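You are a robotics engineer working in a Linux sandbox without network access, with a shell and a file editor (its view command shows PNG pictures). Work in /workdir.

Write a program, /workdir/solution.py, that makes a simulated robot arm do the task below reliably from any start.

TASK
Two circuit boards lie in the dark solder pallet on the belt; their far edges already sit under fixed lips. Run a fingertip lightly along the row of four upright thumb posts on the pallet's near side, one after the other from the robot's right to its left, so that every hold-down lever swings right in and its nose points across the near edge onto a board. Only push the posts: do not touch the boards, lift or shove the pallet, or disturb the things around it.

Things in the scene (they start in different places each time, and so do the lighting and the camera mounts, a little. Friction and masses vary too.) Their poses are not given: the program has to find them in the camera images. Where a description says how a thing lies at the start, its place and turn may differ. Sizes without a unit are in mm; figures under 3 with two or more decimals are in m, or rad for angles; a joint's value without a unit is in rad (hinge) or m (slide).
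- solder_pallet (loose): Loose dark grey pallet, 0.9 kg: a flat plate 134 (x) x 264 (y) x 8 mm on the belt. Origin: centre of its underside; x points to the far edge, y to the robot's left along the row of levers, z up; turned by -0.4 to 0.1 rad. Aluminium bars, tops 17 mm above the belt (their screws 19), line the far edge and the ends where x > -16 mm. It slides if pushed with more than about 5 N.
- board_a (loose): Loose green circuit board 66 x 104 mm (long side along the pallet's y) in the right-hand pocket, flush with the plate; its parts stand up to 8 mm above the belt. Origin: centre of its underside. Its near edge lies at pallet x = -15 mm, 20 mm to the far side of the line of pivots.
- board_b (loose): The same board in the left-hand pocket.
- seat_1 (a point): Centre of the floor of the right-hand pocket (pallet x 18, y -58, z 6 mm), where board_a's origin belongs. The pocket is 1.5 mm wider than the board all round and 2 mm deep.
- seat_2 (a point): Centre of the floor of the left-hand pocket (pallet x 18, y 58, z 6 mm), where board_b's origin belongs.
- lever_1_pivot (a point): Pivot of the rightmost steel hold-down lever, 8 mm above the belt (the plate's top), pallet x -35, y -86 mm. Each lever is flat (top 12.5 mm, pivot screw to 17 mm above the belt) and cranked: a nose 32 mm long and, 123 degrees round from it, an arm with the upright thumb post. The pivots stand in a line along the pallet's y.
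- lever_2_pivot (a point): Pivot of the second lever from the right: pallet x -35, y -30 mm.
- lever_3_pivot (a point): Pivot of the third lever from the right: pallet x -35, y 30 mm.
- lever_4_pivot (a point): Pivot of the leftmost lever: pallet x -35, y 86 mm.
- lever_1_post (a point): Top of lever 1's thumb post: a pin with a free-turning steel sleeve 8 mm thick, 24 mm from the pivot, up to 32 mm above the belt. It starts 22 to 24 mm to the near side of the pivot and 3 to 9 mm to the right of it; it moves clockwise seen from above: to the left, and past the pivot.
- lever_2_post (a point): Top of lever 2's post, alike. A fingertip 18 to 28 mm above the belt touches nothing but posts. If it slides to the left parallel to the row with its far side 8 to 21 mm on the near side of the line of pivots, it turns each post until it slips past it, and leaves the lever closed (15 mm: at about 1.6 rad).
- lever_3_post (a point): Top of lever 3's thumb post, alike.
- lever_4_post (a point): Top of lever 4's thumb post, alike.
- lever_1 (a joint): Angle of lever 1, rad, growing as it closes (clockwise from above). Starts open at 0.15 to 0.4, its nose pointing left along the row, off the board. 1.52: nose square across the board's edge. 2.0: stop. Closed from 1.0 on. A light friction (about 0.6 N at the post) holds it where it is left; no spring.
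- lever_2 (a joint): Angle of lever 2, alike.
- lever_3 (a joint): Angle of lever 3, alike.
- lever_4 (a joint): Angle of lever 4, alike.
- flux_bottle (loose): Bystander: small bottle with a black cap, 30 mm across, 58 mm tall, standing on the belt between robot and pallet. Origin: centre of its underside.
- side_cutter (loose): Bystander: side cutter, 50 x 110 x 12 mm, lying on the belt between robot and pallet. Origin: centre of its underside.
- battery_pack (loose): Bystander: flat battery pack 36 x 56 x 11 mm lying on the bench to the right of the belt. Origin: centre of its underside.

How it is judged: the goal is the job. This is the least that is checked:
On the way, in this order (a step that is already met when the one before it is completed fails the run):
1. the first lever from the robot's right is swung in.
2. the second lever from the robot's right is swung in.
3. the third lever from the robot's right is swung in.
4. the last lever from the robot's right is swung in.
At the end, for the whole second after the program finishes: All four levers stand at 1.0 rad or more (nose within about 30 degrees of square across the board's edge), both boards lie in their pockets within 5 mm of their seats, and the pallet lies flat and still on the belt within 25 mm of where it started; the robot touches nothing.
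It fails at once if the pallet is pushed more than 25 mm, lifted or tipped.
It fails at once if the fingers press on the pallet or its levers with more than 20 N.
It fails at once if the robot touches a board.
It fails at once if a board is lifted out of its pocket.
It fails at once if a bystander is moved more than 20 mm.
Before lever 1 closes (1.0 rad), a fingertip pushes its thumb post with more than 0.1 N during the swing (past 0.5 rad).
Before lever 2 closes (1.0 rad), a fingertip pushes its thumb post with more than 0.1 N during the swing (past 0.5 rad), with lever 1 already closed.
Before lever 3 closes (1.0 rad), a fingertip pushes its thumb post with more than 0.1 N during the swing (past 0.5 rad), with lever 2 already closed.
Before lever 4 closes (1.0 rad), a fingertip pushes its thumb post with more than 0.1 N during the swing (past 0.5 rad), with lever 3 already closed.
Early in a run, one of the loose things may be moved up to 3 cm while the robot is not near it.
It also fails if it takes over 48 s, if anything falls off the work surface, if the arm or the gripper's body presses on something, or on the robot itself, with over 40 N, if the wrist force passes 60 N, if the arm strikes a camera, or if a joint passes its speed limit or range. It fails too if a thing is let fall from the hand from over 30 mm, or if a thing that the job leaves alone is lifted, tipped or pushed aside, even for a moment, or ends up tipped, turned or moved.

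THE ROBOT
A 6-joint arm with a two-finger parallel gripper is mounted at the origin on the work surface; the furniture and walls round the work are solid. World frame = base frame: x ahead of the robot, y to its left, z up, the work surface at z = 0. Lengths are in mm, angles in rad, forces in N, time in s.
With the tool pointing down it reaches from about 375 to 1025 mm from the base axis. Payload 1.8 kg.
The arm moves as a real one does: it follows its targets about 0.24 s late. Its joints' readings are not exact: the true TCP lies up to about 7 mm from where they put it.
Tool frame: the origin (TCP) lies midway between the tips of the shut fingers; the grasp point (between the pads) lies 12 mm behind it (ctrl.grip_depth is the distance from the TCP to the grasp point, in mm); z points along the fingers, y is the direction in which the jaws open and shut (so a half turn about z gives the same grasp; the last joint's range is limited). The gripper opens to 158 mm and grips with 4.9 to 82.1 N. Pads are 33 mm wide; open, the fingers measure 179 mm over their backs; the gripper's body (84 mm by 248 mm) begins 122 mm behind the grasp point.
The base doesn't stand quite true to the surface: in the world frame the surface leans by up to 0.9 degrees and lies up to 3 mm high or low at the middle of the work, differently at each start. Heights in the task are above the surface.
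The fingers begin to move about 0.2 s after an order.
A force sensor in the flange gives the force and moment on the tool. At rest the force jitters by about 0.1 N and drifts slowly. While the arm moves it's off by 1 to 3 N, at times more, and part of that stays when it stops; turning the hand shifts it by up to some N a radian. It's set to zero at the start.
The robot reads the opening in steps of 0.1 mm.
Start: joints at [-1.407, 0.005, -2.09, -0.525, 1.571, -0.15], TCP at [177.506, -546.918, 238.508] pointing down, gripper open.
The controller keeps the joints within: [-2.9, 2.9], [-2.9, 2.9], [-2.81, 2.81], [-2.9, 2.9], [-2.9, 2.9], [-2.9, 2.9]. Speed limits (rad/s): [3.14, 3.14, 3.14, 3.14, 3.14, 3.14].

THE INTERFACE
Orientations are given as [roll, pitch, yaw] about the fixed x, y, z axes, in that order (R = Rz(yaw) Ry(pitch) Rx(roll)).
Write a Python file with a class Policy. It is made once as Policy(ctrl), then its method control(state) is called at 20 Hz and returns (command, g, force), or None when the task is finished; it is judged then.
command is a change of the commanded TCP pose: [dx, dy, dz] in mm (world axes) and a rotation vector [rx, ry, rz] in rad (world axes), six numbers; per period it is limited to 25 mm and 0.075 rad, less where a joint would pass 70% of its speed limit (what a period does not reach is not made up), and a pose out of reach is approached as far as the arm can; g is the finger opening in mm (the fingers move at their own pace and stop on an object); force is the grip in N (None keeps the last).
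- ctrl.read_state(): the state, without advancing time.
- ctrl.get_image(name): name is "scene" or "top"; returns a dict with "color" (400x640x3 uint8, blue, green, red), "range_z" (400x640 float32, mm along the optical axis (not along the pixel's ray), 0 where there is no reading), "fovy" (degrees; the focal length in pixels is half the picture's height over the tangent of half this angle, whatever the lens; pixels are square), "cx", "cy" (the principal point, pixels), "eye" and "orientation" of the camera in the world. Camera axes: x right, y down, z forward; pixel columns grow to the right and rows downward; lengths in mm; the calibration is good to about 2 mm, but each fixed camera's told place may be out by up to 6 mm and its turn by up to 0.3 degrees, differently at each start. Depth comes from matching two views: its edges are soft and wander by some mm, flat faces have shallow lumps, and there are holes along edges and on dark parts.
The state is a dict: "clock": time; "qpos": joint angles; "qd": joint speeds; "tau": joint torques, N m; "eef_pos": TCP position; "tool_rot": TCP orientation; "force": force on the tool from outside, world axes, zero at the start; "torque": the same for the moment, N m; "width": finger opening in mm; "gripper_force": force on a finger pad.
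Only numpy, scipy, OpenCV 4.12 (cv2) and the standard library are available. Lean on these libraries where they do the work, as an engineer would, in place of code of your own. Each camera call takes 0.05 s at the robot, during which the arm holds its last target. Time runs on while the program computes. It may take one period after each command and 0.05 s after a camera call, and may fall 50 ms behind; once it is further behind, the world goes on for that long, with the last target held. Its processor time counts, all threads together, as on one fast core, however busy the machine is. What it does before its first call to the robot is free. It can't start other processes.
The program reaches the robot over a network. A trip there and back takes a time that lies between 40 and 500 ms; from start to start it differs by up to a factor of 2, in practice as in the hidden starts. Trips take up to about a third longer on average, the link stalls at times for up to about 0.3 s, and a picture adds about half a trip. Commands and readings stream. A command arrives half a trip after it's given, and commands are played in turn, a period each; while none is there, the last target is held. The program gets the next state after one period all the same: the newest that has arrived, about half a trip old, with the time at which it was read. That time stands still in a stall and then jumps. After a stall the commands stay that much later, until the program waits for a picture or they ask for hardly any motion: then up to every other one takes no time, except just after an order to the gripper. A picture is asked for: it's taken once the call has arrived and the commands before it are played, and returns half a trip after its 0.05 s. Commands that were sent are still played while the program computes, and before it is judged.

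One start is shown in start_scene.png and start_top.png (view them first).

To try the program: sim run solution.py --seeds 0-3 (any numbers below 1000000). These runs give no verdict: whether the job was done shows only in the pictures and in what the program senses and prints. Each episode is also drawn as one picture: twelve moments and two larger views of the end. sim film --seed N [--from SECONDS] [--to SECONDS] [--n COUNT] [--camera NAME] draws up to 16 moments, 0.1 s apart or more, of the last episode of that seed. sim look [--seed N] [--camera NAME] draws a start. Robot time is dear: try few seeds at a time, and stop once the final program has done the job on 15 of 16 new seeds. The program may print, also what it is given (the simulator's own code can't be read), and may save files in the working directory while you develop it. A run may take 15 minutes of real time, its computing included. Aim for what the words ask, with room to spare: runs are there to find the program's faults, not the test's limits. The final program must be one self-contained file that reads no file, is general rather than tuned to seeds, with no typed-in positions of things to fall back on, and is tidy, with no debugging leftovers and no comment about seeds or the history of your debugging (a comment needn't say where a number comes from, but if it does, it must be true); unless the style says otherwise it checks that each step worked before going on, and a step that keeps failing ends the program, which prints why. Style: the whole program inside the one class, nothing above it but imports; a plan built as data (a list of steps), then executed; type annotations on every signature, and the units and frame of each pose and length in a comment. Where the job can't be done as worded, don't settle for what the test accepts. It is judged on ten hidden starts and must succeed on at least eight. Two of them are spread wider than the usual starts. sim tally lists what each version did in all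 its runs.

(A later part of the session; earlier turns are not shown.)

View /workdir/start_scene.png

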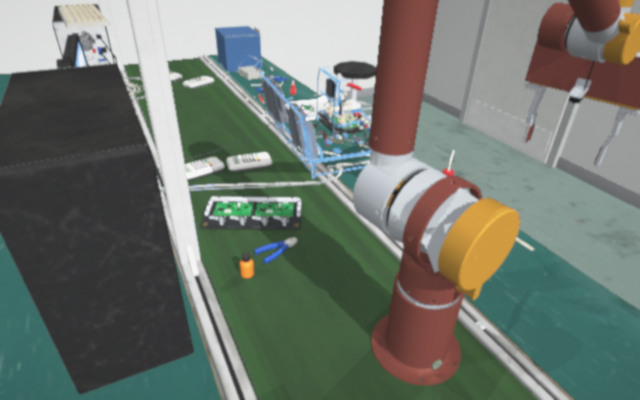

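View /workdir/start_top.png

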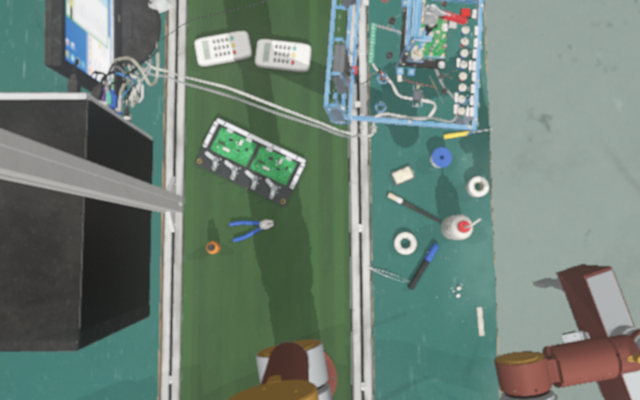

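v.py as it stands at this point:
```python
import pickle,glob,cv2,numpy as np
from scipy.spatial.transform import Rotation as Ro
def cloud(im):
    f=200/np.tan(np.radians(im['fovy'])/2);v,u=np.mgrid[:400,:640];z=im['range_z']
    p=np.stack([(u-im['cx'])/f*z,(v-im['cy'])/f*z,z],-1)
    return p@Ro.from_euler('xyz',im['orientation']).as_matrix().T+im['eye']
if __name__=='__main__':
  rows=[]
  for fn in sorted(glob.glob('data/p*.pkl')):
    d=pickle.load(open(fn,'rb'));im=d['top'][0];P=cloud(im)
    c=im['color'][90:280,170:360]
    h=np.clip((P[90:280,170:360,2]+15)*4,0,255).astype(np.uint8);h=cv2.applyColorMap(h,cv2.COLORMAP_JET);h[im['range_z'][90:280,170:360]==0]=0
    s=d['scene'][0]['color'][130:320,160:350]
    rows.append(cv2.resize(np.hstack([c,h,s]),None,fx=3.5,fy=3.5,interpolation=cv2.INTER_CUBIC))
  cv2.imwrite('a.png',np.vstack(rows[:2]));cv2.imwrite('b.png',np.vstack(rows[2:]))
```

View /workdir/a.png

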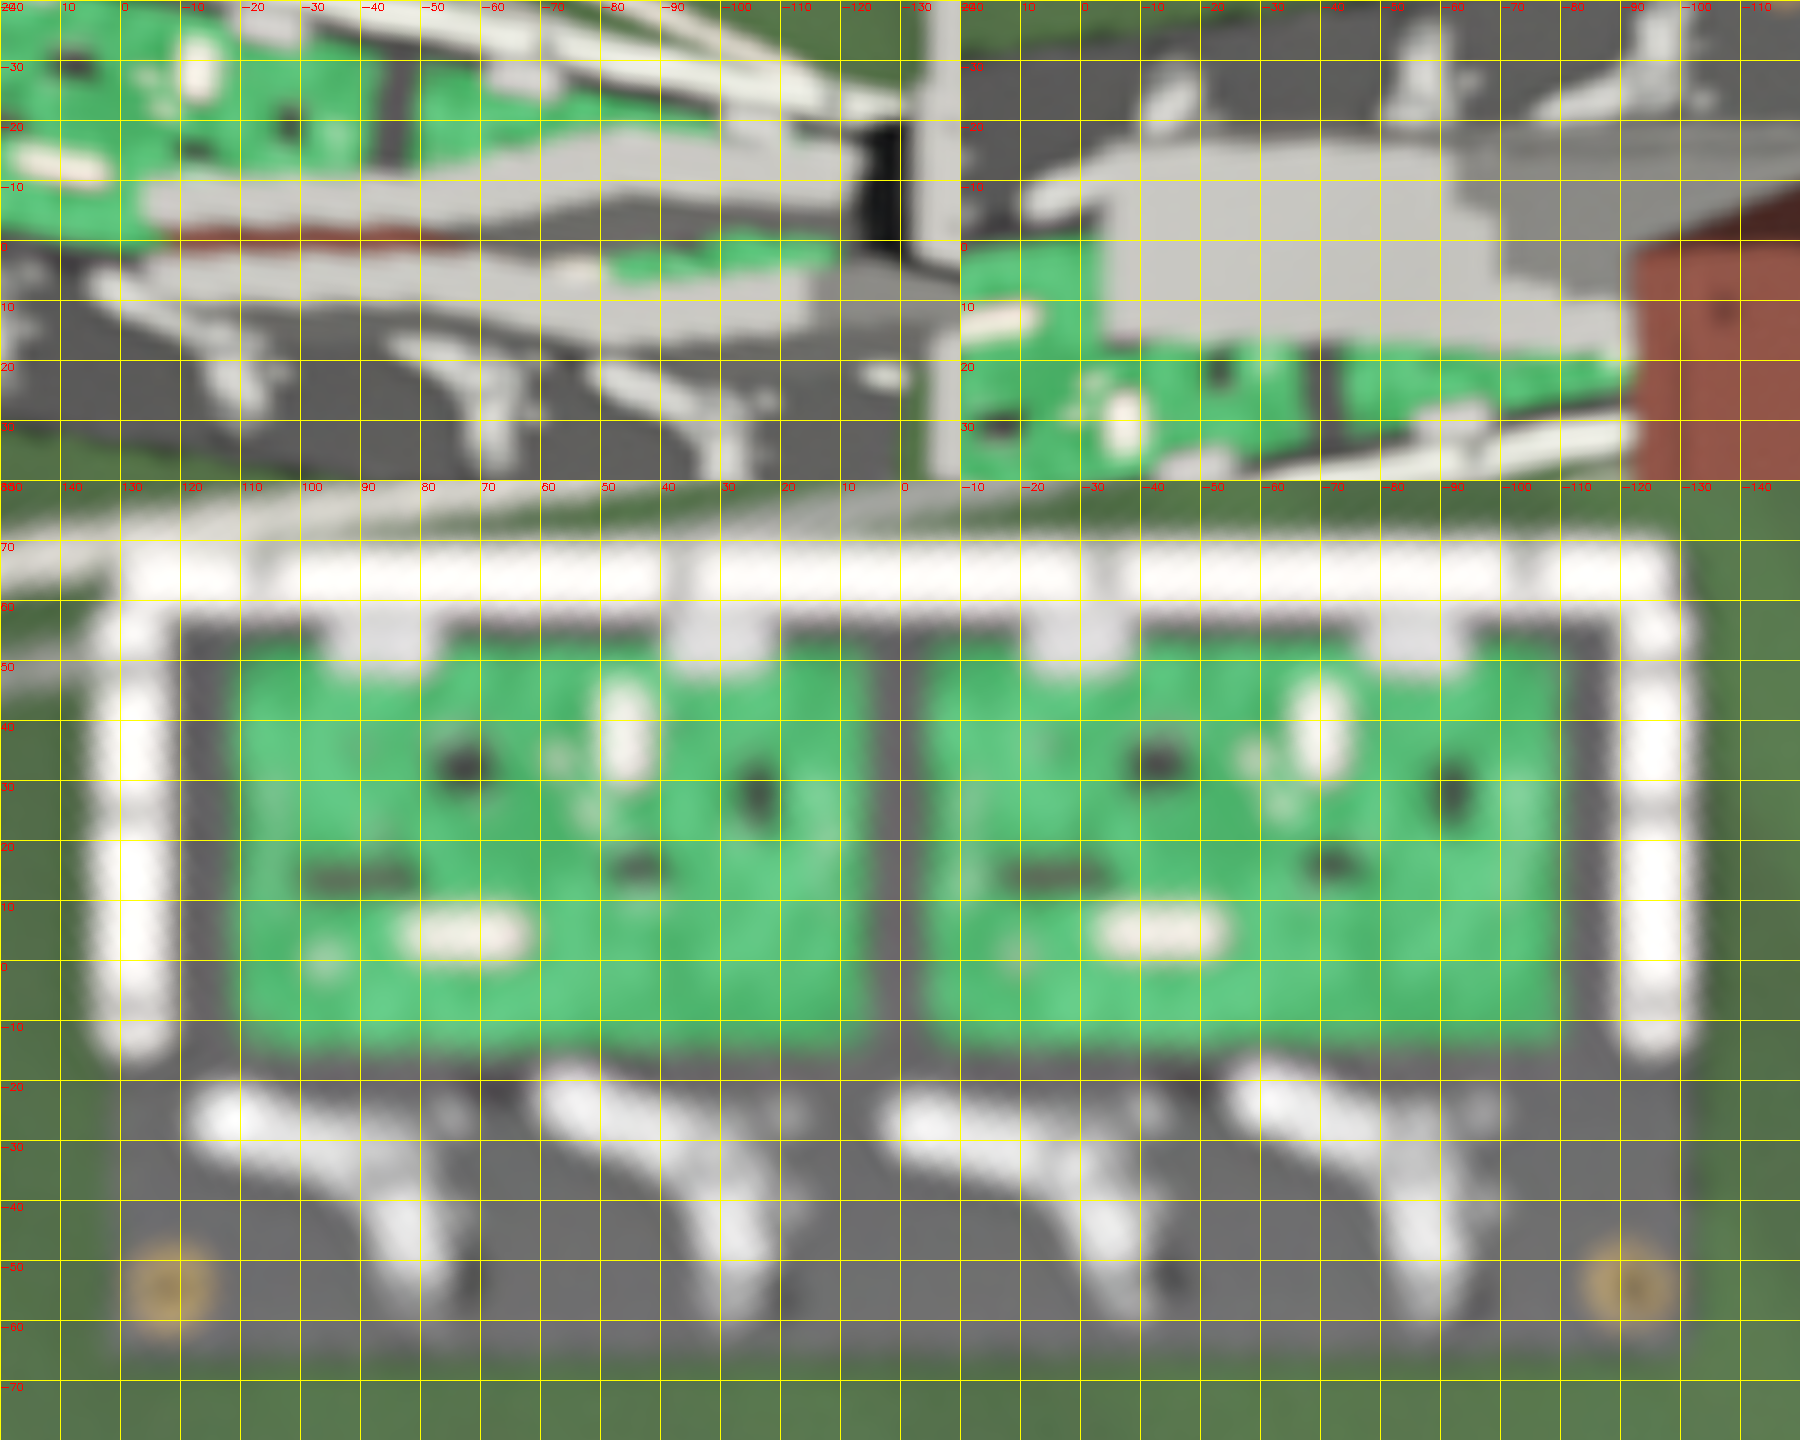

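```bash
cd /workdir; cat > solution.py <<'E'
from functools import partial
from itertools import product
from typing import Any, Callable, Generator, Iterator, Optional

import cv2
import numpy as np
from scipy import ndimage
from scipy.optimize import least_squares
from scipy.spatial.transform import Rotation


class Policy:
    """Closes a solder pallet's four levers with one stroke of the shut fingertips.

    The cameras' and the arm's errors together exceed the width of the lane
    along the posts, so the pallet and the fingertip are both measured in the
    same two cameras, and the stroke is placed by the difference.

    Lengths are in mm, angles in rad, forces in N, times in s. Frames:
      base    the robot's world frame, as its joint readings give it
      seen    the world frame as the top camera gives it (base + tip_offset)
      pallet  origin under the plate's centre, x to the far edge, y left, z up
      tool    origin at the TCP, z along the fingers, y along the jaws' travel
    A pose is a 4x4 matrix, a box is (x0, x1, y0, y1, z0, z1).
    """

    Motion = Generator[np.ndarray, None, None]  # yields one command per period
    Shapes = list[tuple[int, np.ndarray]]  # (material, corners), back to front

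    class StepFailed(Exception):
        """A step's check failed; the step may be tried again."""

    PERIOD = 0.05  # s
    TIME_LIMIT = 46.5  # s
    TRIES = 3

    # The pallet: mm, pallet frame.
    PLATE = (-67, 67, -132, 132, 0, 8)
    BOARDS = ((-15, 51, -110, -6, 8, 8), (-15, 51, 6, 110, 8, 8))
    BARS = ((57, 67, -129, 129, 8, 17), (-16, 57, -132, -122, 8, 17),
            (-16, 57, 122, 132, 8, 17))
    PIVOT_X = -35.0
    PIVOT_YS = (-86.0, -30.0, 30.0, 86.0)
    LEVER_TOP, POST_TOP = 12.5, 32.0
    NOSE_LENGTH, POST_ARM = 32.0, 24.0
    # Lever angles: rad.
    NOSE_SQUARE, CRANK = 1.52, np.radians(123)
    OPEN_BELOW, CLOSED_FROM = 0.7, 1.15

    # The stroke: mm, pallet frame.
    LANE_GAP = 15.5  # from the line of pivots to the fingertip's far side
    LANE_Z = 23.5  # height of the TCP
    LANE_YS = (-110.0, 116.0)  # the fingertip's leading side, at start and end
    BACK_OFF = 6.0  # away from the last post before lifting
    HOVER_Z = 120.0  # TCP height for travel over the belt

    # The hand: mm, tool frame.
    TIP = (-16.5, 16.5, -10.5, 10.5, -48, 0)
    HAND = (TIP,
            (-20, 20, -18, 18, -134, -48),  # upper fingers
            (-27, 27, -124, 124, -242, -134),  # body
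            (-65, -27, -20, 20, -180, -120),  # bracket on the body's side
            (-38, 38, -38, 38, -348, -242))  # wrist
    WRIST_DEPTH = 303.0  # mm from the TCP back to the wrist link's axis
    WRIST_LINK = (-245, 0, -100, 42, -42, 42)  # mm, x outward along the link, z up
    ARM_OFFSET = 85.0  # mm by which the link's line passes left of the base axis
    MIN_WRIST_REACH = 395.0  # mm from the base axis
    GOOD_CLEARANCE, MIN_CLEARANCE = 40.0, 8.0  # mm

    # Poses of the hand: mm and rad, base frame.
    PARK = (460.0, -110.0, 150.0)  # TCP; leaves both cameras a view of the belt
    SHOW_TURN, SHOW_LEAN = 1.35, 0.5  # leaning right uncovers the tip from above
    SHOW_Z = 42.0

    TRAVEL_SPEED, DIP_SPEED, STROKE_SPEED = 330.0, 70.0, 32.0  # mm/s
    TURN_SPEED = 1.1  # rad/s
    FORCE_GUARD = 4.0  # N above the resting reading

    def __init__(self, ctrl: Any) -> None:
        self.ctrl = ctrl
        self.state: dict = {}
        self.pallet = np.eye(4)  # pose, seen frame
        self.belt = np.eye(4)  # pose of the belt's plane, seen frame
        self.levers = np.full(4, 0.3)  # rad
        self.tip_offset = np.zeros(3)  # mm, seen minus base
        self.scene_shift = np.zeros(3)  # mm, brings the scene camera into the seen frame
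        self.furniture = np.empty((0, 3))  # points, mm, seen frame
        self.obstacles = np.empty((0, 3))  # the same, with the loose things
        self.views: dict[str, dict] = {}  # latest pictures with the hand out of the way
        self.lane: list[np.ndarray] = []  # tool poses at start, end and exit, base frame
        self.plan = [
            ("survey the bench", self.survey),
            ("shut the fingers and come to the belt", self.come_in),
            ("find the pallet in both cameras", self.align_cameras),
            ("measure the fingertip", self.measure_tip),
            ("plan the stroke", self.plan_stroke),
            ("lower the fingertip beside the first post", self.enter_lane),
            ("stroke the posts", self.stroke),
            ("withdraw", self.withdraw),
            ("check the levers", self.check_levers),
        ]
        self.commands = self.execute()

    def control(self, state: dict) -> Optional[tuple[np.ndarray, float, float]]:
        self.state = state
        command = next(self.commands, None) if state["clock"] < self.TIME_LIMIT else None
        if state["clock"] >= self.TIME_LIMIT:
            print("Stopped: out of time.")
        return None if command is None else (command, 0.0, 20.0)

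    def execute(self) -> Motion:
        """Runs the plan; a step either returns at once or yields commands."""
        for name, step in self.plan:
            for attempt in range(1, self.TRIES + 1):
                try:
                    yield from step() or ()
                    break
                except self.StepFailed as why:
                    print(f"Could not {name} (try {attempt}): {why}.")
                    yield from self.settle()
            else:
                print(f"Stopped: could not {name}.")
                yield from self.rise()
                return

    # ------------------------------------------------------------------ steps

    def survey(self) -> None:
        """Finds the belt's plane, the pallet and the furniture before the arm is near."""
        top = self.take("top")
        self.pallet = self.search_pallet(top)
        self.belt = self.fit_belt(top)
        self.locate_pallet(top)
        self.furniture = self.standing_things(top, tall=True)

    def come_in(self) -> Motion:
        """Swings round to the belt at no less than the starting height, then parks."""
        start, park = self.tool_pose(), self.show_pose(self.PARK)
        park_high = self.show_pose((*self.PARK[:2], max(start[2, 3], 2 * self.HOVER_Z)))
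        yield from self.glide([park_high, park], self.TRAVEL_SPEED)
        yield from self.arrive(park)
        if self.state["width"] > 3.0:
            raise self.StepFailed(f"the fingers are {self.state['width']:.0f} mm open")

    def align_cameras(self) -> None:
        """Shifts the scene camera until it sees the pallet where the top camera does."""
        self.look()
        before = self.pallet
        scene = self.take("scene", shifted=False)
        self.look()
        if np.linalg.norm(self.pallet[:3, 3] - before[:3, 3]) > 1.0:
            raise self.StepFailed("the pallet moved between the pictures")
        shift = self.fit_pallet(scene, self.slid_pallet, (3.0, 0.0))
        if np.linalg.norm(shift) > 45.0:
            raise self.StepFailed("the cameras disagree about the pallet")
        self.scene_shift = -shift
        self.views["scene"] = {**scene, "eye": scene["eye"] - shift}

    def measure_tip(self) -> Motion:
        """Shows the fingertip to both cameras over bare belt, then parks again."""
        spot, park = self.choose_spot(), self.show_pose(self.PARK)
        above = self.show_pose((*spot[:2, 3], self.HOVER_Z))
        yield from self.move([above, spot])
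        pictures = {name: self.take(name) for name in ("top", "scene")}
        shown = self.tool_pose()
        yield from self.move([above, park])
        try:
            self.tip_offset = self.fit_tip(pictures, shown)
        except self.StepFailed:
            self.look()
            raise

    def plan_stroke(self) -> None:
        """Looks once more, and picks the plainest hand attitude that clears everything."""
        self.look()
        if self.levers.max() > self.OPEN_BELOW:
            raise self.StepFailed(f"the levers are not all open: {self.levers.round(2)} rad")
        options = sorted(product((0.0, np.pi / 2), (0.0, -0.1, 0.1, 0.2, 0.3), (0.0, 0.1, 0.2)),
                         key=self.lean_of)
        best_score, best = -np.inf, None
        for option in options:
            penalty = 30.0 * self.lean_of(option)  # mm of clearance that the lean must earn
            if self.GOOD_CLEARANCE - penalty <= best_score:
                break
            lane = self.lane_poses(*option)
            room = min(self.clearance(pose) for pose in np.linspace(lane[0], lane[2], 9))
            score = min(room, self.GOOD_CLEARANCE) - penalty
            if room >= self.MIN_CLEARANCE and score > best_score:
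                best_score, best = score, lane
        if best is None:
            raise self.StepFailed("the hand has no room along the row")
        self.lane = [self.moved(pose, -self.tip_offset) for pose in best]

    def enter_lane(self) -> Motion:
        start = self.lane[0]
        yield from self.move([self.hover(start), self.moved(start, (0, 0, 25))])
        yield from self.move([start], self.DIP_SPEED, guarded=True)

    def stroke(self) -> Motion:
        yield from self.move([self.lane[1]], self.STROKE_SPEED, guarded=True)

    def withdraw(self) -> Motion:
        start, _, leave = self.lane
        yield from self.move([leave, self.hover(leave), self.hover(start),
                              self.show_pose(self.PARK)])

    def check_levers(self) -> None:
        before = self.pallet
        self.look()
        drift = np.linalg.norm(self.pallet[:3, 3] - before[:3, 3])
        report = f"levers at {self.levers.round(2)} rad, pallet moved {drift:.1f} mm"
        if self.levers.min() < self.CLOSED_FROM or drift > 10.0:
            raise self.StepFailed(report)
        print(f"Done: {report}.")

    # --------------------------------------------------------------- geometry

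    @staticmethod
    def pose(rotation: Rotation, position: Any) -> np.ndarray:
        matrix = np.eye(4)
        matrix[:3, :3], matrix[:3, 3] = rotation.as_matrix(), position
        return matrix

    @staticmethod
    def moved(pose: np.ndarray, shift: Any) -> np.ndarray:
        """The pose shifted (mm) along the axes of the frame it is given in."""
        result = pose.copy()
        result[:3, 3] += shift
        return result

    @staticmethod
    def apply(pose: np.ndarray, points: Any) -> np.ndarray:
        return np.asarray(points) @ pose[:3, :3].T + pose[:3, 3]

    @staticmethod
    def corners(box: tuple) -> np.ndarray:
        return np.array(list(product(box[0:2], box[2:4], box[4:6])), float)

    @staticmethod
    def box_distance(box: tuple, points: np.ndarray) -> np.ndarray:
        outside = np.maximum(np.maximum(box[0::2] - points, points - box[1::2]), 0.0)
        return np.linalg.norm(outside, axis=-1)

    @staticmethod
    def attitude(turn: float, lean_right: float, lean_back: float) -> Rotation:
        """Tool pointing down, turned about the vertical, then leant (rad)."""
        return Rotation.from_euler("xzxy", [np.pi, turn, lean_right, -lean_back])

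    @staticmethod
    def lean_of(option: tuple[float, float, float]) -> float:
        return float(np.hypot(option[1], option[2]))

    def show_pose(self, position: Any) -> np.ndarray:
        return self.pose(self.attitude(self.SHOW_TURN, self.SHOW_LEAN, 0.0), position)

    def hover(self, pose: np.ndarray) -> np.ndarray:
        return self.moved(pose, (0, 0, self.HOVER_Z - pose[2, 3]))

    def lane_poses(self, turn: float, lean_right: float, lean_back: float) -> list[np.ndarray]:
        """Tool poses (seen frame) at the stroke's start, end and exit."""
        rotation = self.attitude(turn, lean_right, lean_back)
        far, leading, _ = rotation.apply(self.corners((*self.TIP[:4], 0, 0))).max(axis=0)
        x = self.PIVOT_X - self.LANE_GAP - far
        first, last = np.array(self.LANE_YS) - leading
        return [self.pallet @ self.pose(rotation, (px, py, self.LANE_Z))
                for px, py in ((x, first), (x, last), (x - self.BACK_OFF, last))]

    def clearance(self, tool: np.ndarray) -> float:
        """Least distance (mm) from hand and wrist link to an obstacle; seen frame."""
        wrist = self.apply(tool, (0, 0, -self.WRIST_DEPTH))
        reach = np.hypot(*wrist[:2])
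        if reach < self.MIN_WRIST_REACH:
            return 0.0
        heading = np.arctan2(wrist[1], wrist[0]) - np.arcsin(self.ARM_OFFSET / reach)
        link = self.pose(Rotation.from_euler("z", heading), wrist)
        in_tool = self.apply(np.linalg.inv(tool), self.obstacles)
        in_link = self.apply(np.linalg.inv(link), self.obstacles)
        parts = [(box, in_tool) for box in self.HAND] + [(self.WRIST_LINK, in_link)]
        return min(self.box_distance(box, points).min(initial=np.inf) for box, points in parts)

    def choose_spot(self) -> np.ndarray:
        """A tool pose (base frame) near the row with bare belt behind the tip in both views."""
        grid = np.array(list(product(range(410, 720, 10), range(0, 240, 10), [self.SHOW_Z])))
        axis = self.show_pose((0, 0, 0))[:3, 2]
        margin = np.full(len(grid), 11.0)  # pixels from the tip to anything but belt
        for view in self.views.values():
            room = ndimage.distance_transform_edt(self.belt_mask(view))
            for back in (0.0, 20.0):
                pixels = self.project(view, grid - back * axis)
                margin = np.minimum(margin, ndimage.map_coordinates(room, pixels.T[::-1], order=1))
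        row = self.apply(self.pallet, (self.PIVOT_X, 0, 0))
        score = margin - np.linalg.norm(grid - row, axis=1) / 50.0
        for index in np.argsort(-score)[:150]:
            spot = self.show_pose(grid[index])
            if margin[index] > 4.0 and self.clearance(spot) > self.GOOD_CLEARANCE:
                return spot
        raise self.StepFailed("there is no bare belt to show the fingertip against")

    # ----------------------------------------------------------------- motion

    def tool_pose(self) -> np.ndarray:
        """The tool's pose by the latest readings, base frame."""
        return self.pose(Rotation.from_euler("xyz", self.state["tool_rot"]), self.state["eef_pos"])

    @staticmethod
    def difference(start: np.ndarray, goal: np.ndarray) -> np.ndarray:
        """Shift (mm) and rotation vector (rad) from one pose to another, base axes."""
        turn = Rotation.from_matrix(goal[:3, :3] @ start[:3, :3].T).as_rotvec()
        return np.r_[goal[:3, 3] - start[:3, 3], turn]

    def glide(self, path: list[np.ndarray], speed: float) -> Iterator[np.ndarray]:
        """Commands for straight legs (mm/s) from rest, each with soft ends."""
        for start, goal in zip([self.tool_pose(), *path], path):
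            change = self.difference(start, goal)
            duration = max(np.linalg.norm(change[:3]) / speed,
                           np.linalg.norm(change[3:]) / self.TURN_SPEED)
            shares = np.convolve(np.ones(int(duration / self.PERIOD) + 1), np.hanning(9)[1:-1])
            yield from np.outer(shares / shares.sum(), change)

    def settle(self) -> Motion:
        """Waits until the commands have been played and the arm is at rest."""
        history: list[dict] = []
        while True:
            yield np.zeros(6)
            history.append(self.state)
            if len(history) >= 10:
                then = history[-4]
                elapsed = self.state["clock"] - then["clock"]
                travel = np.linalg.norm(self.state["eef_pos"] - then["eef_pos"])
                if elapsed > 0.1 and travel < 1.5 * elapsed:
                    return

    def arrive(self, goal: np.ndarray) -> Motion:
        """Comes to rest at the goal (base frame), making up what the arm fell short."""
        for _ in range(self.TRIES):
            yield from self.settle()
            error = self.difference(self.tool_pose(), goal)
            if np.linalg.norm(error[:3]) < 1.0 and np.linalg.norm(error[3:]) < 0.01:
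                return
            if np.linalg.norm(error[:3]) > 30.0:
                break
            yield from self.glide([goal], self.DIP_SPEED)
        raise self.StepFailed(f"the arm is {np.linalg.norm(error[:3]):.0f} mm off its goal")

    def move(self, path: list[np.ndarray], speed: float = TRAVEL_SPEED,
             guarded: bool = False) -> Motion:
        """Follows the path (base frame); if guarded, backs up on a lasting force."""
        resting, forces, sent = self.state["force"], [], []
        for command in self.glide(path, speed):
            yield command
            sent.append(command)
            forces.append(self.state["force"] - resting)
            push = np.linalg.norm(np.median(forces[-3:], axis=0))
            if guarded and push > self.FORCE_GUARD:
                yield from -np.array(sent[:-13:-1])
                raise self.StepFailed(f"the fingertip met {push:.1f} N")
        yield from self.arrive(path[-1])

    def rise(self) -> Motion:
        """Lifts the fingertip clear of the pallet."""
        if self.state["eef_pos"][2] < self.HOVER_Z:
            yield from self.glide([self.hover(self.tool_pose())], self.DIP_SPEED)
            yield from self.settle()

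    # ---------------------------------------------------------------- cameras

    def take(self, name: str, shifted: bool = True) -> dict:
        """A picture, with its colours in linear light and its camera in the seen frame."""
        view = dict(self.ctrl.get_image(name))
        view["light"] = cv2.LUT(view["color"], np.linspace(0, 1, 256, dtype=np.float32) ** 2.2)
        view["focal"] = view["color"].shape[0] / 2 / np.tan(np.radians(view["fovy"]) / 2)
        view["axes"] = Rotation.from_euler("xyz", view["orientation"]).as_matrix()
        if name == "scene" and shifted:
            view["eye"] = view["eye"] + self.scene_shift
        return view

    @staticmethod
    def project(view: dict, points: np.ndarray) -> np.ndarray:
        """Pixels (column, row) of points (mm, seen frame)."""
        local = (points - view["eye"]) @ view["axes"]
        return local[..., :2] / local[..., 2:] * view["focal"] + (view["cx"], view["cy"])

    @staticmethod
    def cloud(view: dict) -> np.ndarray:
        """The point (mm, seen frame) of every pixel; the camera's own where there is none."""
        depth = cv2.medianBlur(view["range_z"], 3)
        rows, columns = np.indices(depth.shape)
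        rays = np.dstack([(columns - view["cx"]) / view["focal"],
                          (rows - view["cy"]) / view["focal"], np.ones(depth.shape)])
        return (rays * depth[..., None]) @ view["axes"].T + view["eye"]

    def belt_colour(self, view: dict) -> np.ndarray:
        """Unit colour vector of the belt, from a ring round the pallet."""
        ring = np.array([(x, y, 0) for x in (-110, -90, 85) for y in range(-130, 131, 10)])
        columns, rows = np.round(self.project(view, self.apply(self.pallet, ring))).astype(int).T
        colours = view["light"][rows, columns] + 1e-6
        colour = np.median(colours / np.linalg.norm(colours, axis=1, keepdims=True), axis=0)
        return colour / np.linalg.norm(colour)

    def belt_mask(self, view: dict) -> np.ndarray:
        """Pixels that have the belt's hue, lit or in shadow."""
        light = view["light"]
        return light @ self.belt_colour(view) > 0.988 * np.linalg.norm(light, axis=2)

    def fit_belt(self, top: dict) -> np.ndarray:
        """Pose (seen frame) of the belt's plane round the pallet."""
        points = self.cloud(top)[self.belt_mask(top)][::5] - self.pallet[:3, 3]
        points = points[(np.linalg.norm(points, axis=1) < 260) & (abs(points[:, 2]) < 35)]
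        if len(points) < 500:
            raise self.StepFailed("too little of the belt is in view")
        line = np.linalg.lstsq(np.c_[points[:, :2], np.ones(len(points))], points[:, 2],
                               rcond=None)[0]
        return self.pose(Rotation.from_rotvec([line[1], -line[0], 0]),
                         self.pallet[:3, 3] + (0, 0, line[2]))

    def standing_things(self, top: dict, tall: bool) -> np.ndarray:
        """Points (mm, seen frame) filling the tall or the low things round the pallet.

        Depth reads thin parts too low, so each thing is given its greatest
        height all over.
        """
        points = self.apply(np.linalg.inv(self.pallet), self.cloud(top))
        flat = points * (1, 1, 0)
        raised = ((points[..., 2] > 25) & (points[..., 2] < 500)
                  & (np.linalg.norm(flat, axis=2) < 420)
                  & (self.box_distance(self.PLATE, flat) > 8))
        labels, _ = ndimage.label(raised, np.ones((3, 3)))
        columns = [np.empty((0, 3))]
        for label, where in enumerate(ndimage.find_objects(labels), 1):
            thing = points[where][labels[where] == label]
            height = thing[:, 2].max() + 10
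            if len(thing) >= 8 and (height > 90) == tall:
                footprint = np.unique(np.round(thing[:, :2] / 6), axis=0) * 6
                footprint = footprint[self.outline(footprint)]
                columns += [np.c_[footprint, np.full(len(footprint), z)]
                            for z in np.arange(height, 0, -30)]
        return self.apply(self.pallet, np.vstack(columns))

    @staticmethod
    def outline(footprint: np.ndarray) -> np.ndarray:
        """Indices of the points (mm, pallet frame) nearest the pallet in each direction."""
        order = np.argsort(np.linalg.norm(footprint, axis=1))
        bearings = np.round(np.arctan2(footprint[order, 1], footprint[order, 0]) / 0.025)
        return order[np.unique(bearings, return_index=True)[1]]

    # ------------------------------------------------------ finding the pallet

    def look(self) -> None:
        """Updates the pallet, its levers and the loose things from a new top picture."""
        top = self.views["top"] = self.take("top")
        self.pallet = self.search_pallet(top)
        self.locate_pallet(top)
        self.obstacles = np.vstack([self.furniture, self.standing_things(top, tall=False)])

    def search_pallet(self, top: dict) -> np.ndarray:
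        """Rough pose (seen frame) of the pair of green boards anywhere in front of the arm."""
        cell = 3.0  # mm
        xs, ys = np.meshgrid(np.arange(250, 950, cell), np.arange(-250, 450, cell), indexing="ij")
        plan = np.dstack([xs, ys, np.full(xs.shape, self.belt[2, 3] + self.PLATE[5])])
        pixels = self.project(top, plan).astype(np.float32)
        blue, green, red = cv2.split(cv2.remap(top["light"], pixels, None, cv2.INTER_LINEAR))
        board = ((green > 3.0 * red) & (green > 1.7 * blue)).astype(np.float32)
        half = 44  # cells
        patch = np.dstack([*np.mgrid[-half:half + 1, -half:half + 1] * cell,
                           np.full((2 * half + 1,) * 2, self.PLATE[5])])
        matches = []
        for yaw in np.arange(-1.0, 1.01, 0.05):
            local = patch @ Rotation.from_euler("z", yaw).as_matrix()
            inside = sum(self.box_distance(box, local) == 0 for box in self.BOARDS)
            scores = cv2.matchTemplate(board, (inside - 0.4).astype(np.float32), cv2.TM_CCORR)
            _, score, _, (column, row) = cv2.minMaxLoc(scores)
            matches.append((score / (0.6 * inside.sum()), yaw, row + half, column + half))
        score, yaw, row, column = max(matches)
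        if score < 0.35:
            raise self.StepFailed("the boards are not in view")
        x, y, _ = self.apply(np.linalg.inv(self.belt), plan[row, column])
        return self.belt @ self.pose(Rotation.from_euler("z", yaw), (x, y, 0))

    def locate_pallet(self, top: dict) -> None:
        """Refines the rough pose on the belt's plane, and reads the levers."""
        on_belt = np.linalg.inv(self.belt) @ self.pallet
        self.pallet = self.belt @ self.moved(on_belt, (0, 0, -on_belt[2, 3]))
        self.levers = self.read_levers(top)
        self.pallet = self.nudged_pallet(self.fit_pallet(top, self.nudged_pallet, (0.0,)))
        self.levers = self.read_levers(top)

    def nudged_pallet(self, change: np.ndarray) -> np.ndarray:
        """The pallet moved along its x and y and turned, all in mm (the turn at 100 mm)."""
        return self.pallet @ self.pose(Rotation.from_euler("z", change[2] / 100), (*change[:2], 0))

    def slid_pallet(self, shift: np.ndarray) -> np.ndarray:
        return self.moved(self.pallet, shift)

    def lever_frames(self, pivot_y: float, angle: float) -> list[np.ndarray]:
        """Poses (pallet frame) at a lever's pivot, x along its nose and along its arm."""
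        heading = self.NOSE_SQUARE - angle
        return [self.pose(Rotation.from_euler("z", heading + turn), (self.PIVOT_X, pivot_y, 0))
                for turn in (0.0, self.CRANK)]

    def read_levers(self, top: dict) -> np.ndarray:
        """Each lever's angle (rad): where its nose and arm best cover bright steel."""
        steel = top["color"].min(axis=2).astype(np.float32)
        angles = np.arange(0.0, 2.1, 0.02)
        spokes = ([(r, 0.0) for r in np.arange(10, self.NOSE_LENGTH - 2, 2)]
                  + [(r, self.CRANK) for r in np.arange(10, self.POST_ARM - 3, 2)])
        radii, turns = np.array(spokes).T
        headings = self.NOSE_SQUARE - angles[:, None] + turns
        star = np.dstack([radii * np.cos(headings), radii * np.sin(headings), 0 * headings])
        result = []
        for pivot_y in self.PIVOT_YS:
            points = self.apply(self.pallet, star + (self.PIVOT_X, pivot_y, self.LEVER_TOP))
            pixels = self.project(top, points).astype(np.float32)
            brightness = cv2.remap(steel, pixels, None, cv2.INTER_CUBIC).mean(axis=1)
            result.append(angles[ndimage.gaussian_filter1d(brightness, 4).argmax()])
        return np.array(result)

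    def pallet_shapes(self) -> Shapes:
        """The pallet's look (mm, pallet frame); material 0 is the belt."""
        shapes = [(1, self.corners(self.PLATE)), (2, self.corners((*self.PLATE[:4], 8, 8)))]
        shapes += [(3, self.corners(box)) for box in self.BOARDS]
        shapes += [(4, self.corners((47, 57, y - 8, y + 8, 9, 11))) for y in self.PIVOT_YS]
        shapes += [(5, self.corners(box)) for box in self.BARS]
        for pivot_y, angle in zip(self.PIVOT_YS, self.levers):
            nose, arm = self.lever_frames(pivot_y, angle)
            reach = self.POST_ARM
            parts = ((nose, (-5, self.NOSE_LENGTH, -4, 4, 10, self.LEVER_TOP)),
                     (arm, (0, reach, -4, 4, 10, self.LEVER_TOP)),
                     (arm, (reach - 3, reach + 3, -3, 3, self.LEVER_TOP, self.POST_TOP)))
            shapes += [(4, self.apply(frame, self.corners(box))) for frame, box in parts]
        return shapes

    def fit_pallet(self, view: dict, placed: Callable[[np.ndarray], np.ndarray],
                   blurs: tuple[float, ...]) -> np.ndarray:
        """The three numbers for which the placed model best matches the picture."""
        shapes = self.pallet_shapes()
        outline = self.apply(self.pallet, self.corners((-82, 82, -147, 147, 0, 17)))
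        window, inside = self.window(view, outline, 3)
        picture = view["light"][window]

        def misfit(change: np.ndarray, blur: float) -> np.ndarray:
            cover = self.render(view, window, shapes, placed(change), blur)
            seen = cv2.GaussianBlur(picture, (0, 0), blur) if blur else picture
            model = cover @ np.linalg.lstsq(cover[inside], seen[inside], rcond=None)[0]
            level, model_level = (cv2.GaussianBlur(image.sum(axis=2, keepdims=True), (0, 0),
                                                   5 + 2 * blur)[..., None]
                                  for image in (seen, model))
            # Dividing by the local brightness takes out shadows.
            return (seen / level - model / model_level)[inside].ravel()

        change = np.zeros(3)
        for blur in blurs:
            change, error = self.minimise(partial(misfit, blur=blur), change, 1.0 + blur, 0.05)
        self.dbg = error
        if error > 0.2:
            raise self.StepFailed("the pallet does not match its model")
        return change

    # --------------------------------------------------- finding the fingertip

    def tip_shapes(self, eye: np.ndarray) -> Shapes:
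        """The fingertip's faces (mm, tool frame) that an eye (tool frame) can see."""
        x0, x1, y0, y1, z0, z1 = self.TIP
        x, y = (x1 if eye[0] > 0 else x0), (y1 if eye[1] > 0 else y0)
        faces = ((1, (x0, x1, y, y, z0, z1)), (2, (x, x, y0, y1, z0, z1)),
                 (3, (x, x, -2, 2, z0, z1 - 2)))  # the last is the edge of the red pads
        return [(material, self.corners(box)) for material, box in faces]

    def fit_tip(self, pictures: dict[str, dict], tool: np.ndarray) -> np.ndarray:
        """Offset (mm, seen minus base) of the fingertip shown at this pose (base frame)."""
        rough = {name: self.search_tip(name, view, tool) for name, view in pictures.items()}
        # Each camera fixes the offset across its line of sight only.
        across = [np.eye(3) - np.outer(sight, sight) for sight in
                  (self.sight(view, tool) for view in pictures.values())]
        offset = np.linalg.solve(sum(across), sum(a @ r for a, r in zip(across, rough.values())))
        misfits = [self.tip_misfit(name, view, tool, offset, 3) for name, view in pictures.items()]

        def both(offset: np.ndarray) -> np.ndarray:
            return np.concatenate([misfit(offset) for misfit in misfits])

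        offset, error = self.minimise(both, offset, 0.7, 0.15)
        self.dbg = error, rough
        if error > 0.3 or np.linalg.norm(offset) > 35.0:
            raise self.StepFailed("the fingertip does not match its model")
        return offset

    @staticmethod
    def sight(view: dict, tool: np.ndarray) -> np.ndarray:
        """Unit vector from the camera to the TCP."""
        line = tool[:3, 3] - view["eye"]
        return line / np.linalg.norm(line)

    def search_tip(self, name: str, view: dict, tool: np.ndarray) -> np.ndarray:
        """Rough offset (mm, seen minus base) of the fingertip in one picture."""
        misfit = self.tip_misfit(name, view, tool, np.zeros(3), 8)
        steps = np.arange(-20.0, 21.0, 4.0)  # mm
        offsets = np.array(list(product(steps, steps))) @ view["axes"][:, :2].T
        return offsets[np.argmin([np.square(misfit(offset)).sum() for offset in offsets])]

    def tip_misfit(self, name: str, view: dict, tool: np.ndarray, guess: np.ndarray,
                   margin: int) -> Callable[[np.ndarray], np.ndarray]:
        """Picture minus model as a function of the offset, within a margin (pixels) of the tip."""
        shapes = self.tip_shapes(self.apply(np.linalg.inv(tool), view["eye"]))
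        guessed = self.moved(tool, guess)
        window, inside = self.window(
            view, self.apply(guessed, self.corners((*self.TIP[:4], -25, 0))), margin)
        inside &= ndimage.binary_erosion(self.belt_mask(self.views[name])[window], border_value=1)
        # Without the belt's own colour, its texture and shadows vanish.
        belt, picture = self.belt_colour(self.views[name]), view["light"][window][inside]
        picture = picture - np.outer(picture @ belt, belt)
        picture = picture / np.percentile(np.linalg.norm(picture, axis=1), 90)

        def misfit(offset: np.ndarray) -> np.ndarray:
            cover = self.render(view, window, shapes, self.moved(tool, offset), 0.0)[inside]
            return (picture - cover @ np.linalg.lstsq(cover, picture, rcond=None)[0]).ravel()

        return misfit

    # ----------------------------------------------------------- model fitting

    def window(self, view: dict, points: np.ndarray,
               margin: int) -> tuple[tuple[slice, slice], np.ndarray]:
        """Crop round some points (mm, seen frame), and their hull in it, grown by pixels."""
        hull = cv2.convexHull(np.round(self.project(view, points)).astype(np.int32))
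        mask = np.zeros(view["range_z"].shape, np.uint8)
        cv2.fillConvexPoly(mask, hull, 1)
        cv2.polylines(mask, [hull], True, 1, 2 * margin)
        column, row, width, height = cv2.boundingRect(mask)
        window = np.s_[row:row + height, column:column + width]
        return window, mask[window] > 0

    def render(self, view: dict, window: tuple[slice, slice], shapes: Shapes,
               pose: np.ndarray, blur: float) -> np.ndarray:
        """Each material's share of each pixel, as soft as the camera plus a blur (pixels)."""
        fine = 5  # samples per pixel, each way
        rows, columns = window
        size = (columns.stop - columns.start, rows.stop - rows.start)
        labels = np.zeros((size[1] * fine, size[0] * fine), np.uint8)
        for material, points in shapes:
            pixels = self.project(view, self.apply(pose, points)) - (columns.start, rows.start)
            samples = np.round(((pixels + 0.5) * fine - 0.5) * 16).astype(np.int32)
            cv2.fillConvexPoly(labels, cv2.convexHull(samples), material, shift=4)
        shares = [cv2.resize(cv2.compare(labels, material, cv2.CMP_EQ), size,
                             interpolation=cv2.INTER_AREA)
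                  for material in range(max(material for material, _ in shapes) + 1)]
        return cv2.GaussianBlur(np.dstack(shares) / np.float32(255), (0, 0), np.hypot(0.8, blur))

    @staticmethod
    def minimise(misfit: Callable[[np.ndarray], np.ndarray], start: np.ndarray, step: float,
                 outlier: float) -> tuple[np.ndarray, float]:
        """Robust least squares with slopes taken over a step (mm); also the rms misfit."""
        def slopes(x: np.ndarray) -> np.ndarray:
            return np.stack([misfit(x + d) - misfit(x - d) for d in step * np.eye(len(x))],
                            axis=1) / (2 * step)

        def from_start(x: np.ndarray) -> np.ndarray:
            return misfit(start + x)

        def slopes_from_start(x: np.ndarray) -> np.ndarray:
            return slopes(start + x)

        fit = least_squares(from_start, np.zeros(len(start)), slopes_from_start, loss="soft_l1",
                            f_scale=outlier, x_scale=3 * step, ftol=1e-3, max_nfev=8)
        return start + fit.x, float(np.sqrt(np.mean(fit.fun ** 2)))
E
cat > off.py <<'E'
import pickle,glob,time,cv2,numpy as np
cv2.setNumThreads(1)
from solution import Policy
from scipy.spatial.transform import Rotation as Ro
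np.set_printoptions(precision=2,suppress=True,linewidth=160)
class C:
    def __init__(s,d): s.d=d;s.i=0
    def get_image(s,n):
        s.i+=1; v=s.d[n]; return v[s.i%3] if isinstance(v,list) else v
def pp(P): return np.r_[P[:3,3],Ro.from_matrix(P[:3,:3]).as_euler('xyz')*100]
def overlay(p,view,shapes,pose,c,w=70,h=50,k=6):
    u=p.project(view,c).round().astype(int)-(w,h)
    o=cv2.resize(view['color'][u[1]:u[1]+2*h,u[0]:u[0]+2*w],None,fx=k,fy=k,interpolation=cv2.INTER_CUBIC)
    for m,pts in shapes:
        q=((p.project(view,p.apply(pose,pts))-u+.5)*k-.5).round().astype(np.int32);cv2.polylines(o,[cv2.convexHull(q)],True,(0,0,255),1)
    return o
if __name__=='__main__':
  rows=[]
  for fn in sorted(glob.glob('data/p*.pkl')):
    p=Policy(C(pickle.load(open(fn,'rb'))));t=time.process_time()
    p.survey();t1=time.process_time();print(pp(p.pallet),p.levers,p.dbg,len(p.furniture),t1-t)
    p.align_cameras();t2=time.process_time();print(pp(p.pallet),p.levers,p.scene_shift,p.dbg,len(p.obstacles),t2-t1)
    s=p.choose_spot();t3=time.process_time();p.plan_stroke();print(s[:3,3],t3-t2,time.process_time()-t3,pp(np.linalg.inv(p.pallet)@p.lane[0]),[round(p.clearance(l)) for l in p.lane])
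    m=cv2.resize(p.belt_mask(p.views['scene'])[150:300,130:340].astype(np.uint8)*255,(420,300));m2=cv2.resize(p.belt_mask(p.views['top'])[100:250,160:370].astype(np.uint8)*255,(420,300))
    rows.append(np.hstack([overlay(p,p.views[n],p.pallet_shapes(),p.pallet,p.pallet[:3,3]) for n in('top','scene')]+[cv2.cvtColor(np.vstack([m,m2]),8)]))
  cv2.imwrite('a.png',np.vstack(rows))
E
OMP_NUM_THREADS=1 python3 off.py
```

View /workdir/a.png

```text
/workdir/solution.py:472: RuntimeWarning: divide by zero encountered in scalar divide
  matches.append((score / (0.6 * inside.sum()), yaw, row + half, column + half))
Traceback (most recent call last):
  File "/workdir/off.py", line 21, in <module>
    p.survey();t1=time.process_time();print(pp(p.pallet),p.levers,p.dbg,len(p.furniture),t1-t)
    ~~~~~~~~^^
  File "/workdir/solution.py", line 132, in survey
    self.belt = self.fit_belt(top)
                ~~~~~~~~~~~~~^^^^^
  File "/workdir/solution.py", line 410, in fit_belt
    raise self.StepFailed("too little of the belt is in view")
solution.Policy.StepFailed: too little of the belt is in view
```

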